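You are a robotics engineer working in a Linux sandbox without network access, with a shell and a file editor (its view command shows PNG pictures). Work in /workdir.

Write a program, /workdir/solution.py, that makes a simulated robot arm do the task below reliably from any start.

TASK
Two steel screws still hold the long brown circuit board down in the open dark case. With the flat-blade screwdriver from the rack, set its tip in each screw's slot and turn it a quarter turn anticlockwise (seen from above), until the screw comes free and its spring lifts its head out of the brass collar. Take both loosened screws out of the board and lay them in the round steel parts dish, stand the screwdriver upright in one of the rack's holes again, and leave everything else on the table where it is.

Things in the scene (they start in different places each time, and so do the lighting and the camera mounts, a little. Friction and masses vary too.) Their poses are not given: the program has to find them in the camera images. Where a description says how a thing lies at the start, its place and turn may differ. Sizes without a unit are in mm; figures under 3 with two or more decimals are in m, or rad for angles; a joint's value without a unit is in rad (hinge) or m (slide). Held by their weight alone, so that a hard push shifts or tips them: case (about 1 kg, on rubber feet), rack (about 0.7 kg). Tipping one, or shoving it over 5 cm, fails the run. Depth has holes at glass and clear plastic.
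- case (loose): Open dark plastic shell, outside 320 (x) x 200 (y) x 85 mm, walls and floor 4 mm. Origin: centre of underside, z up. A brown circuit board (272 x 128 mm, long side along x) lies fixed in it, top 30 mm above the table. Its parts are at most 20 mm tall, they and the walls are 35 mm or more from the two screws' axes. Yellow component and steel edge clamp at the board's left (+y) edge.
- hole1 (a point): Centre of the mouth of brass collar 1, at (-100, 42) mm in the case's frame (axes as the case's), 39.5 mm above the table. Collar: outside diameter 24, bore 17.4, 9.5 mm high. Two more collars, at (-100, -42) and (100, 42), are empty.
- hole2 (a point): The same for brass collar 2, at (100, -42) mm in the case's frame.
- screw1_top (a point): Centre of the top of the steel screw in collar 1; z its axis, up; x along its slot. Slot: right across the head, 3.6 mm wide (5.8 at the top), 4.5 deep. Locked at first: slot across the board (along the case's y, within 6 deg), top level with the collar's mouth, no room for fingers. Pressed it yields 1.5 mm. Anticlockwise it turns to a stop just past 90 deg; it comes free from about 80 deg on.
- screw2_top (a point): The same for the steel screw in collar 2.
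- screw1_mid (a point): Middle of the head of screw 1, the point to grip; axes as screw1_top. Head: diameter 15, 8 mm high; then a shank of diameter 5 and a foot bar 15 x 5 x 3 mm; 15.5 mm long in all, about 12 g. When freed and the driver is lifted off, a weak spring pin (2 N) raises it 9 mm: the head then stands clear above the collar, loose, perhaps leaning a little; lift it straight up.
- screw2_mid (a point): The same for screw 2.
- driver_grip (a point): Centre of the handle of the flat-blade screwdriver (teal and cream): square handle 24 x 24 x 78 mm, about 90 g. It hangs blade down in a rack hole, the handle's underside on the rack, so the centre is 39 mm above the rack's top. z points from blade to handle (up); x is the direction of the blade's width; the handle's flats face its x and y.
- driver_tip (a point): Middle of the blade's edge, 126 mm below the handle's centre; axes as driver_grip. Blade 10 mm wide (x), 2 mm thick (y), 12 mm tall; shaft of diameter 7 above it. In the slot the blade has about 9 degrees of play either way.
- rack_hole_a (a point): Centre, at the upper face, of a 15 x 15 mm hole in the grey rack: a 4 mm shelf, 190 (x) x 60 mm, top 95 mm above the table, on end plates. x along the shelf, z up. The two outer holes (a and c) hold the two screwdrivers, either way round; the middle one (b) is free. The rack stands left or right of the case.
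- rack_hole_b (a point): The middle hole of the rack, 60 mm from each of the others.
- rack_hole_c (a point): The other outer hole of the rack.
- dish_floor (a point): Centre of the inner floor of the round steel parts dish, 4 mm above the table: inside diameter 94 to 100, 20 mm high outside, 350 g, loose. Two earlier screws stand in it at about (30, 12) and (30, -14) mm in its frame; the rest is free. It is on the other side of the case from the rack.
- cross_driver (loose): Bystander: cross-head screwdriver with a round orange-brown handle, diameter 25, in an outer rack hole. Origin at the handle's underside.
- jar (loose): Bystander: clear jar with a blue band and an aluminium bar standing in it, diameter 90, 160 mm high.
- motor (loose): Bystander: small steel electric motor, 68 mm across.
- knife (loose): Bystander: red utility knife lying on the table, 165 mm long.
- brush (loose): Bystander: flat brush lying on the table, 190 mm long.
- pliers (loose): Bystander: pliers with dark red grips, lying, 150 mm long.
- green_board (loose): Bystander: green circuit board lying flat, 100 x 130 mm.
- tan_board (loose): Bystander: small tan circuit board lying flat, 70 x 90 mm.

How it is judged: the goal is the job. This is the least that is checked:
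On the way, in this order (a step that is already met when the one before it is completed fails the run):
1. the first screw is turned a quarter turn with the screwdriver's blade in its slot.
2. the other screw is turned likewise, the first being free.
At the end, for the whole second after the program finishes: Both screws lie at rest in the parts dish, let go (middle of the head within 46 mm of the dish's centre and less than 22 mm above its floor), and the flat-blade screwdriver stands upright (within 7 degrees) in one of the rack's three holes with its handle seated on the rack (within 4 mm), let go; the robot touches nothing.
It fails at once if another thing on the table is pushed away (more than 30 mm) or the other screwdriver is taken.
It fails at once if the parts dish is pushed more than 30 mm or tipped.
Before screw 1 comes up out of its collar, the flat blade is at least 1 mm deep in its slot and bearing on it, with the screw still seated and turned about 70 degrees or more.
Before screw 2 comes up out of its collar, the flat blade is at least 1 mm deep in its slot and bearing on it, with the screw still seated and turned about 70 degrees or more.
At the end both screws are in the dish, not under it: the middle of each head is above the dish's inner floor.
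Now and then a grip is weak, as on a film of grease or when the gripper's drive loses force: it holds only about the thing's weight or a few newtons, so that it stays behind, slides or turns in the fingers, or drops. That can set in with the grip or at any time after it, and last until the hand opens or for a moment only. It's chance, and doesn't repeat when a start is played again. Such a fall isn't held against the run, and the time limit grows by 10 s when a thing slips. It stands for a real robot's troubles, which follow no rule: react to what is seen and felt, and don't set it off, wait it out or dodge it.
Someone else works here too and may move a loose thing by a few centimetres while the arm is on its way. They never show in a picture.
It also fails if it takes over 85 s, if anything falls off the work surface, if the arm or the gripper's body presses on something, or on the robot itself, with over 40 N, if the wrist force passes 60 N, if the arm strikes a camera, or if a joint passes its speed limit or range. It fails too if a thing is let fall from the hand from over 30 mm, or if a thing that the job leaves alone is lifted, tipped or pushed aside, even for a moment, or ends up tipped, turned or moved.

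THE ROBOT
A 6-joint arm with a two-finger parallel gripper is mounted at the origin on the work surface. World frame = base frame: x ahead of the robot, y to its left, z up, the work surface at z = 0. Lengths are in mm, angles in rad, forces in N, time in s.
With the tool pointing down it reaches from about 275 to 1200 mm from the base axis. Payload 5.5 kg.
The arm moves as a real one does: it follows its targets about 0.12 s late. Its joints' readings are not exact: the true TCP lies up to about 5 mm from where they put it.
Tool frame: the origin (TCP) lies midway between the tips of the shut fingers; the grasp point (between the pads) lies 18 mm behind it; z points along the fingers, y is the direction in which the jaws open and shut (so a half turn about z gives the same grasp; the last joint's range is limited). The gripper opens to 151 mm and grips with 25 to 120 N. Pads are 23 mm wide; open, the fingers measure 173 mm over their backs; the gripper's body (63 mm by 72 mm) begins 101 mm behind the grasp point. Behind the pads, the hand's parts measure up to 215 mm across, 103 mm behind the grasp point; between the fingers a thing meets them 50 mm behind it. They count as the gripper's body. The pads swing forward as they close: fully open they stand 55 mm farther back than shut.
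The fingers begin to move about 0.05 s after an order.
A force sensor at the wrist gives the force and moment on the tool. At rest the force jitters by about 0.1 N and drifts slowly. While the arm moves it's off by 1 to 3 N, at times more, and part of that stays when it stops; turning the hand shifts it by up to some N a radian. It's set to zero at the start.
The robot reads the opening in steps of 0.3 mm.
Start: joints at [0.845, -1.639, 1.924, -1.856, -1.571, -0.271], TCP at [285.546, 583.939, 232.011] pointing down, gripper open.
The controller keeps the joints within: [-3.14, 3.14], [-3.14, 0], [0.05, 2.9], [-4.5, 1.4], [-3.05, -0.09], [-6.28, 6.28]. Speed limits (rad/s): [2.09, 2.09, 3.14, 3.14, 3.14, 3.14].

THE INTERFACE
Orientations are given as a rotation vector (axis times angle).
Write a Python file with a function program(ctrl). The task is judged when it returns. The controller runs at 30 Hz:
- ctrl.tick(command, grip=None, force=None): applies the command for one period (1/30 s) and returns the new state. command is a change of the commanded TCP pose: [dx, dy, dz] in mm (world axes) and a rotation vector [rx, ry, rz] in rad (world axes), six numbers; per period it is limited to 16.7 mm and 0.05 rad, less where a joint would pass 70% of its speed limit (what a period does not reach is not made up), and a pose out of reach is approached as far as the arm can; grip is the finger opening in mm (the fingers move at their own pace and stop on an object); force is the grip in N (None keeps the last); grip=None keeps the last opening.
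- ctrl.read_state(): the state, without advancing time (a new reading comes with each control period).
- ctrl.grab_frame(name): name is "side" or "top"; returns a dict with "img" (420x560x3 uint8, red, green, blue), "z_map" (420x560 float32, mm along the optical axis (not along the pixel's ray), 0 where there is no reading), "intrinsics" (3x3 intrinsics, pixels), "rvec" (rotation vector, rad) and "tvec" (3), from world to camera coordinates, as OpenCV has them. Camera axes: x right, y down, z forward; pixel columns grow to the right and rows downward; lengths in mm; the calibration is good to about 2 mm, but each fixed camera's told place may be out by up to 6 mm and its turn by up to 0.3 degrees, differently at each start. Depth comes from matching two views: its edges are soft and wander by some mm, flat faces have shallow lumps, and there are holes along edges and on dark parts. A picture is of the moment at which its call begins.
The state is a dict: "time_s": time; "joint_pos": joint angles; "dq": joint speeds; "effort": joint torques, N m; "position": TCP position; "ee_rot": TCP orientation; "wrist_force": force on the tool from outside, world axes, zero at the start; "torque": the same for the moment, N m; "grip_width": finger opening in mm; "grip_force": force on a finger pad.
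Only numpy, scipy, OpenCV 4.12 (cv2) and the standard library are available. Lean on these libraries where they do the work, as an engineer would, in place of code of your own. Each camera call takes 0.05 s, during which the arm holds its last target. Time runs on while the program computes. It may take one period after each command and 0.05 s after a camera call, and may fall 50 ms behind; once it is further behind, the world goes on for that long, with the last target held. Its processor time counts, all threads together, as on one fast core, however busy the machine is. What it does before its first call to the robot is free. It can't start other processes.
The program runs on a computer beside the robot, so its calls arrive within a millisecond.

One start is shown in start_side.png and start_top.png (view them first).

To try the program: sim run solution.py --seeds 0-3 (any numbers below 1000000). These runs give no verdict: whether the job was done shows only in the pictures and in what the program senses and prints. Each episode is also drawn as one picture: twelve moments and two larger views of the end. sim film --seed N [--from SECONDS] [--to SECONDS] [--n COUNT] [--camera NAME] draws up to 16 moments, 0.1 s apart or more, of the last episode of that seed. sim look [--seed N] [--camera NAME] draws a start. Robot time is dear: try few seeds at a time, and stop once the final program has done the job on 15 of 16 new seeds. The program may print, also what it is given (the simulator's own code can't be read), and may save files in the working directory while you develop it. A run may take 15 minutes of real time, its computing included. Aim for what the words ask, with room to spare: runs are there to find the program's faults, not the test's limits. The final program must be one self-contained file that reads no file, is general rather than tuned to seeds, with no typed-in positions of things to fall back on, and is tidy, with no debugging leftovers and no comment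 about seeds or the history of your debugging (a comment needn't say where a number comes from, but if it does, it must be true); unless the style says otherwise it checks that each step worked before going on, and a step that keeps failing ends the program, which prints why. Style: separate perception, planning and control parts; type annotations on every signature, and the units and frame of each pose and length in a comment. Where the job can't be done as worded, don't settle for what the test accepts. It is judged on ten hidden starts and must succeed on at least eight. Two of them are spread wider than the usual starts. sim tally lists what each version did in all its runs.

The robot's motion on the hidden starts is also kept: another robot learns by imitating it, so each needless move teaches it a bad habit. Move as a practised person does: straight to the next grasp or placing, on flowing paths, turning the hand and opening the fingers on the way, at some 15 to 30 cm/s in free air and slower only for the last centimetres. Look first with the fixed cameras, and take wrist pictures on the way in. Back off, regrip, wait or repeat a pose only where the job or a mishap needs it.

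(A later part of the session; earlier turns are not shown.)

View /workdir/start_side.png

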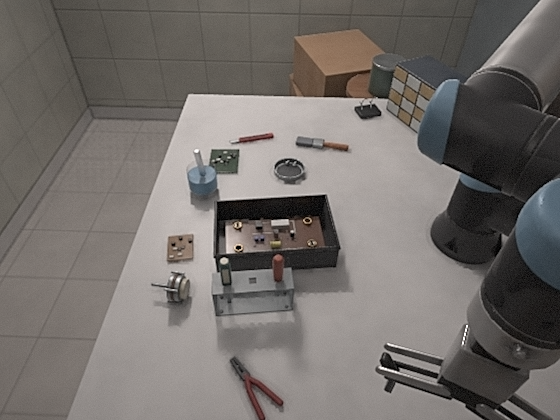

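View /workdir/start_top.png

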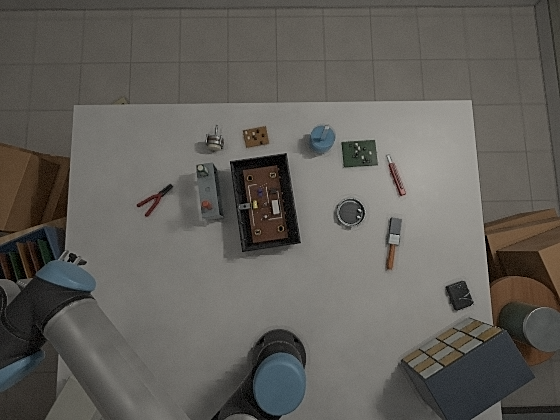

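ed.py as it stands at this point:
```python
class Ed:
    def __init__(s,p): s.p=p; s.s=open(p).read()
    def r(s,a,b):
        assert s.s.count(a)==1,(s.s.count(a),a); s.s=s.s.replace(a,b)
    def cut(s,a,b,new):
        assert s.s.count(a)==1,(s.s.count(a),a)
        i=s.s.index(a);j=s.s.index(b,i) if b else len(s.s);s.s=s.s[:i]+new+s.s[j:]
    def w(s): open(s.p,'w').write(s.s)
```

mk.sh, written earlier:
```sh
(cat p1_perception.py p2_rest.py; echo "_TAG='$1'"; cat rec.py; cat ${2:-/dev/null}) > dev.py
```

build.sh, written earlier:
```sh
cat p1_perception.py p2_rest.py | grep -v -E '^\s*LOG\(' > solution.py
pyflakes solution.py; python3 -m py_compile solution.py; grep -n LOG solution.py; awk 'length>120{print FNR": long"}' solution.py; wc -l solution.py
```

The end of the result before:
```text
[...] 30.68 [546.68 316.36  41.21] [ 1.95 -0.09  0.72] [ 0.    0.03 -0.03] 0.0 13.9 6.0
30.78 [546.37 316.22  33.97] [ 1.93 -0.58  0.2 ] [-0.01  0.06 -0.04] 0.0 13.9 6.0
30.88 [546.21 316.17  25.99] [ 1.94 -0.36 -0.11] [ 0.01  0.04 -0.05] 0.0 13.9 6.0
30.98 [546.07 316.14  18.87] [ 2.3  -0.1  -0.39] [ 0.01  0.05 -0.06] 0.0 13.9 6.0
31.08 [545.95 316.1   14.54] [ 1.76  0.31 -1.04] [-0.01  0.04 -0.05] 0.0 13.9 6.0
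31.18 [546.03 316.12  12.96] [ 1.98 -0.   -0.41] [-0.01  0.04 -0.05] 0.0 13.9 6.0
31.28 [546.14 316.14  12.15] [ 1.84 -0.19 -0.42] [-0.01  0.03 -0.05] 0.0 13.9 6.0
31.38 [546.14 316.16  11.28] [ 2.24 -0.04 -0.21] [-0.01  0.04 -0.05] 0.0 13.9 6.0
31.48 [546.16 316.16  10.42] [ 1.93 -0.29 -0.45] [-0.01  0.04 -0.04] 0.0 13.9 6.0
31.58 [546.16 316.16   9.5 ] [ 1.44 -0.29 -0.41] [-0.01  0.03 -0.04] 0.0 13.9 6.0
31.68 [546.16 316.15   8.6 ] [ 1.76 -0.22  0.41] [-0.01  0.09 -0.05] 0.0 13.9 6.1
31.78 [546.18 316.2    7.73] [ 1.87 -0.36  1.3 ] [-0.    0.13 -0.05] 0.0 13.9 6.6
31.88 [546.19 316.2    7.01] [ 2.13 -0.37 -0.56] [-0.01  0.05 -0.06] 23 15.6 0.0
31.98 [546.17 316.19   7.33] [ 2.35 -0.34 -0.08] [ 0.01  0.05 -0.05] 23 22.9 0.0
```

```bash
cd /workdir && cat > fix4.py <<'EOF'
from ed import Ed
e=Ed('p2_rest.py')
e.r('''                arm.move(at_height(arm.goal, over(COLLAR_Z + 3)[2]), 40)
                arm.run(0.2)
                arm.move(over(COLLAR_Z + 3, miss), 40)
''','''                clear = over(heights[-1] + 7, miss)
                arm.move(at_height(arm.goal, clear[2]), 50)
                arm.run(0.2)
                arm.move(clear, 40)
''')
e.r('''< IN_SLOT_Z + np.clip(max(heights) - COLLAR_Z, 0, 2):''','''< max(IN_SLOT_Z, max(heights) - SLOT_STEP):''')
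e.r('''SLID_Z = 30.8 ''','''SLOT_STEP = 3.3            # mm; so is a tip that comes down this much lower than before
SLID_Z = 30.8 ''')
e.r("a pressed tip below this is in the slot, above it on the head","a pressed tip below this is in the slot")
e.r('''        heights = []
''','''        heights: list[float] = []
''')
e.w()
EOF
python3 fix4.py; sh build.sh; sh mk.sh h; sim run dev.py --seeds 11,15,16-19 | cut -c1-150
```

```text
1629 solution.py
seed 11: ran (39.52 s, 0.15 s of it while the program computed)
  peaks (forces smoothed over 0.04 s; joint_speed as a share of its limit): {'wrist_N': 9.3, 'joint_speed': 0.58}
  printed:
    Done: both screws are in the dish and the screwdriver stands in the rack
    LOG logs/h_23101 t=38.1
    5.61 GRIP 21.91 [ 0.03 -0.27  4.75  0.01 -0.07  0.  ] [ 1.56  1.82  0.12 -0.    0.  ]
    9.71 SEATED [ 0.29  0.01 33.11] [-0.08 -1.84]
    15.04 SEATED [ 0.1  -0.03 33.68] [-0.78 -1.77]
    19.84 ENTERED (0, 0) [-0.09 -0.29 -0.27  0.03 -0.03 -0.  ]
    21.18 RACKED 7.98 [-0.59  0.96  7.4   0.25  0.25 -0.  ]
    25.36 SCREW 11.62 [-0.12 -0.42  0.71  0.06  0.07 -0.  ] [ 0.05 -0.   42.07]
    28.61 LAID [ 4.45 23.58 13.43] [-0.84 -0.08  2.67  0.01  0.12 -0.  ] 11.62 -100.64
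    32.74 SCREW 11.62 [ 0.84 -0.14  2.14  0.03 -0.25 -0.  ] [ 0.24 -0.05 42.2 ]
    36.76 LAID [-0.74 -3.94 12.53] [-0.37  0.13  2.25  0.03  0.09 -0.  ] 11.62 -100.64
seed 15: ran (42.32 s, 0.12 s of it while the program computed)
  peaks (forces smoothed over 0.04 s; joint_speed as a share of its limit): {'wrist_N': 9.76, 'joint_speed': 0.57}
  printed:
    Done: both screws are in the dish and the screwdriver stands in the rack
    LOG logs/h_61700 t=40.9
    5.25 GRIP 21.91 [-0.03 -0.19  5.13  0.09 -0.04 -0.01] [-0.63 -1.76  0.26  0.    0.  ]
    9.52 SEATED [ 0.18 -0.02 33.34] [-0.79 -1.06]
    14.78 SEATED [-0.29  0.04 33.96] [-2.78  0.24]
    19.65 MISSED (0, 0) 94.52 [-0.11  0.29  3.21  0.08  0.06 -0.  ]
    20.48 MISSED (5, 0) 94.82 [-0.37  0.17  5.78  0.08  0.21 -0.  ]
    21.38 MISSED (0, 5) 94.39 [-0.06  0.57  3.42  0.1   0.11  0.  ]
    22.88 ENTERED (-5, 0) [-0.47  0.24 -0.12  0.03  0.04  0.  ]
    24.12 RACKED 7.99 [-1.34  1.23  8.36  0.47  0.58 -0.  ]
    28.47 SCREW 10.96 [ 0.28 -0.15  1.   -0.06 -0.01  0.01] [ 0.01  0.02 42.03]
    31.65 LAID [ 8.02 20.98 13.51] [-0.55  0.02  4.81  0.11  0.33 -0.  ] 10.96 -100.47
    35.68 SCREW 10.96 [ 0.13  0.3   1.22  0.    0.02 -0.01] [ 0.02  0.02 42.05]
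    39.57 LAID [ 2.85 -6.6  12.86] [-1.45  0.01  4.94 -0.1   0.33 -0.01] 10.96 -100.47
seed 16: ran (36.09 s, 0.11 s of it while the program computed)
  peaks (forces smoothed over 0.04 s; joint_speed as a share of its limit): {'wrist_N': 25.03, 'joint_speed': 0.46}
  printed:
    Done: both screws are in the dish and the screwdriver stands in the rack
    LOG logs/h_54723 t=34.7
    2.74 GRIP 22.24 [-0.17 -0.12  5.97 -0.04  0.06 -0.  ] [ 0.59 -0.43 -0.21  0.    0.  ]
    6.78 SEATED [ 0.1  -0.   33.34] [-0.3   0.39]
    12.07 SEATED [ 0.27  0.   33.95] [-1.21 -0.33]
    17.41 ENTERED (0, 0) [-0.01  0.46 -0.3   0.   -0.01 -0.01]
    18.74 RACKED 7.95 [-1.24 -0.18  8.37 -0.22  0.49 -0.  ]
    22.39 SCREW 18.92 [-4.69  0.86 13.96  0.31  1.85 -0.01] [ 0.51 -0.13 42.53]
    25.77 LAID [-0.62 24.05 14.04] [-1.07  0.75  7.15  0.28  0.48  0.  ] 11.62 -93.27
    30.07 SCREW 11.29 [-0.04  0.03  1.03  0.02  0.04  0.01] [ 0.01  0.01 44.99]
    33.39 LAID [-2.23 -3.92 15.23] [-1.1   1.04  7.34  0.33  0.46 -0.  ] 11.29 -93.27
seed 17: ran (46.51 s, 0.09 s of it while the program computed)
  peaks (forces smoothed over 0.04 s; joint_speed as a share of its limit): {'wrist_N': 14.41, 'joint_speed': 0.62}
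  printed:
    22.9 s: the blade did not find the rack's hole
    Done: both screws are in the dish and the screwdriver stands in the rack
    LOG logs/h_42223 t=45.1
    5.31 GRIP 22.58 [-0.43 -0.1   5.79  0.02 -0.02 -0.01] [-0.52  0.13 -0.06 -0.    0.  ]
    9.07 SEATED [ 0.13 -0.04 33.51] [-2.15 -0.98]
    14.34 SEATED [ 0.09 -0.01 34.3 ] [-0.47 -1.35]
    17.24 RACK MOVED True 0.61 [-0.51 -8.59] 0.06
    19.41 MISSED (0, 0) 94.60 [-1.    0.9  11.25  0.49  0.47  0.  ]
    20.21 MISSED (5, 0) 94.93 [-0.7   0.35  5.25  0.13  0.12  0.01]
    21.11 MISSED (0, 5) 94.59 [-0.64  0.94 11.58  0.56  0.53 -0.  ]
    22.01 MISSED (-5, 0) 94.29 [-1.55  1.11  8.96  0.49  0.48 -0.01]
    22.88 MISSED (0, -5) 94.67 [-1.19  0.73  9.41  0.33  0.4   0.  ]
    23.44 RACK MOVED True 0.59 [0.53 7.08] -0.06
    23.99 HOLD (array([  3.13,   0.  , 109.29]), np.float64(0.2864788975654498))
    24.84 HOLD (array([  2.55,  -0.  , 108.96]), np.float64(3.81666561775622e-14))
    26.73 ENTERED (0, 0) [-0.34  0.31  0.1   0.02  0.01  0.01]
    28.19 RACKED 9.10 [-0.96  1.33  9.1   0.39  0.27 -0.  ]
    32.08 SCREW 11.62 [-0.35 -0.05  1.32  0.01  0.03  0.  ] [ 0.04 -0.01 42.05]
    35.69 LAID [12.79 13.37 13.5 ] [-0.78  0.03  7.24 -0.09  0.51  0.01] 11.62 -93.04
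    39.86 SCREW 11.95 [ 0.63  1.25  6.1   0.22 -0.03 -0.01] [ 0.41 -0.08 42.41]
    43.81 LAID [ 11.26 -14.61  12.83] [-1.15 -0.2   4.64  0.08  0.34  0.01] 11.62 -93.04
seed 18: ran (38.9 s, 0.07 s of it while the program computed)
  peaks (forces smoothed over 0.04 s; joint_speed as a share of its limit): {'wrist_N': 10.2, 'joint_speed': 0.61}
  printed:
    31.6 s: the grip went weak
    Done: both screws are in the dish and the screwdriver stands in the rack
    LOG logs/h_38182 t=37.5
    4.98 GRIP 21.91 [ 0.2  -0.38  5.28 -0.01 -0.05  0.  ] [-0.04 -0.43  0.01 -0.    0.  ]
    8.75 SEATED [ 0.21  0.02 33.92] [-1.16 -1.43]
    13.95 SEATED [-0.2  -0.01 34.56] [-2.82 -0.82]
    18.98 ENTERED (0, 0) [ 0.13  0.79  0.32  0.02 -0.04  0.01]
    20.32 RACKED 7.98 [-0.64  1.49  9.65  0.55  0.48 -0.01]
    24.23 SCREW 10.96 [ 1.29 -1.28  3.69 -0.18 -0.59  0.  ] [ 0.46 -0.06 42.34]
    27.42 LAID [12.27 12.19 14.4 ] [-0.66  0.16  3.69  0.11  0.21 -0.  ] 10.96 -99.63
    31.38 SCREW 11.29 [ 2.17 -1.54  3.62 -0.19 -0.95 -0.02] [ 0.59 -0.16 42.47]
    32.48 SCREW 10.96 [-0.66  0.43  2.07  0.06  0.    0.02] [ 0.98 -0.26 42.25]
    36.20 LAID [  7.48 -15.46  13.72] [-0.09 -0.01  2.62 -0.01  0.08 -0.01] 10.96 -99.63
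seed 19: ran (61.53 s, 0.13 s of it while the program computed)
  peaks (forces smoothed over 0.04 s; joint_speed as a share of its limit): {'wrist_N': 16.47, 'joint_speed': 0.51}
  printed:
    8.5 s: the grip went weak
    Done: both screws are in the dish and the screwdriver stands in the rack
    LOG logs/h_64797 t=60.1
    3.85 RACK MOVED True 0.61 [ 4.23 -5.18] 0.03
    5.50 GRIP 21.91 [-0.    1.02  5.53  0.34  0.02 -0.01] [ 0.64 -0.52  0.14  0.    0.  ]
    11.87 HOLD (array([-11.  ,  -0.  , 111.64]), np.float64(-1.145915590261603))
    12.72 HOLD None
    13.87 MISSED (0, 0) 97.50 [-1.07  0.49  5.59  0.14  0.17  0.  ]
    14.77 MISSED (5, 0) 97.18 [-1.78  0.72 13.13  0.5   0.67 -0.01]
    15.67 MISSED (0, 5) 97.49 [-0.8   0.99  7.31  0.21  0.22 -0.01]
    16.60 MISSED (-5, 0) 97.10 [-0.82  1.21 11.09  0.46  0.47 -0.01]
    17.47 MISSED (0, -5) 97.39 [-0.67  0.42  3.47  0.11  0.15  0.  ]
    18.33 MISSED (5, -5) 97.11 [-1.21  1.47 14.29  0.59  0.74 -0.02]
    19.23 MISSED (5, 5) 97.41 [-0.43  0.79  8.15  0.25  0.31 -0.  ]
    20.17 MISSED (-5, 5) 97.13 [-1.29  1.71 14.4   0.68  0.73 -0.01]
    21.80 ENTERED (-5, -5) [-0.08 -0.   -0.58  0.03  0.05  0.  ]
    23.13 RACKED 10.74 [-1.83  0.28 12.66  0.36  0.74  0.01]
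    24.77 GRIP 21.91 [-1.34 -0.25  5.08 -0.03  0.54 -0.  ] [0.44 0.76 0.2  0.   0.  ]
    29.27 SEATED [ 0.42  0.04 33.25] [-0.94  0.06]
    34.57 SEATED [ 0.05  0.   33.9 ] [-2.32  1.14]
    39.77 MISSED (0, 0) 94.49 [-0.16  1.04  3.52  0.11  0.08  0.01]
    40.63 MISSED (5, 0) 94.73 [-1.08  0.38  4.42  0.09  0.19  0.  ]
    41.57 MISSED (0, 5) 94.32 [-0.59  0.67  9.95  0.26  0.4   0.  ]
    43.10 ENTERED (-5, 0) [ 0.26  0.19  0.02  0.03  0.04 -0.  ]
    44.33 RACKED 7.92 [-0.59  0.25  7.8   0.32  0.3   0.  ]
    48.85 SCREW 11.29 [-0.08 -0.17  0.73  0.    0.06  0.  ] [ 0.01  0.01 42.  ]
    51.93 LAID [ 2.67  3.61 13.69] [-0.39  0.44  3.02 -0.03  0.22  0.01] 11.29 -99.91
    55.50 SCREW 11.62 [ 0.92  0.06  2.42 -0.06 -0.37 -0.  ] [ 0.27 -0.07 42.21]
    58.78 LAID [ -2.12 -23.97  13.75] [-0.06 -0.25  3.45  0.08  0.22 -0.01] 11.62 -99.91
seed 11 drawn, picture: /workdir/pics/film_44_11.png
seed 15 drawn, picture: /workdir/pics/film_44_15.png
seed 16 drawn, picture: /workdir/pics/film_44_16.png
seed 17 drawn, picture: /workdir/pics/film_44_17.png
seed 18 drawn, picture: /workdir/pics/film_44_18.png
seed 19 drawn, picture: /workdir/pics/film_44_19.png
6 run
```

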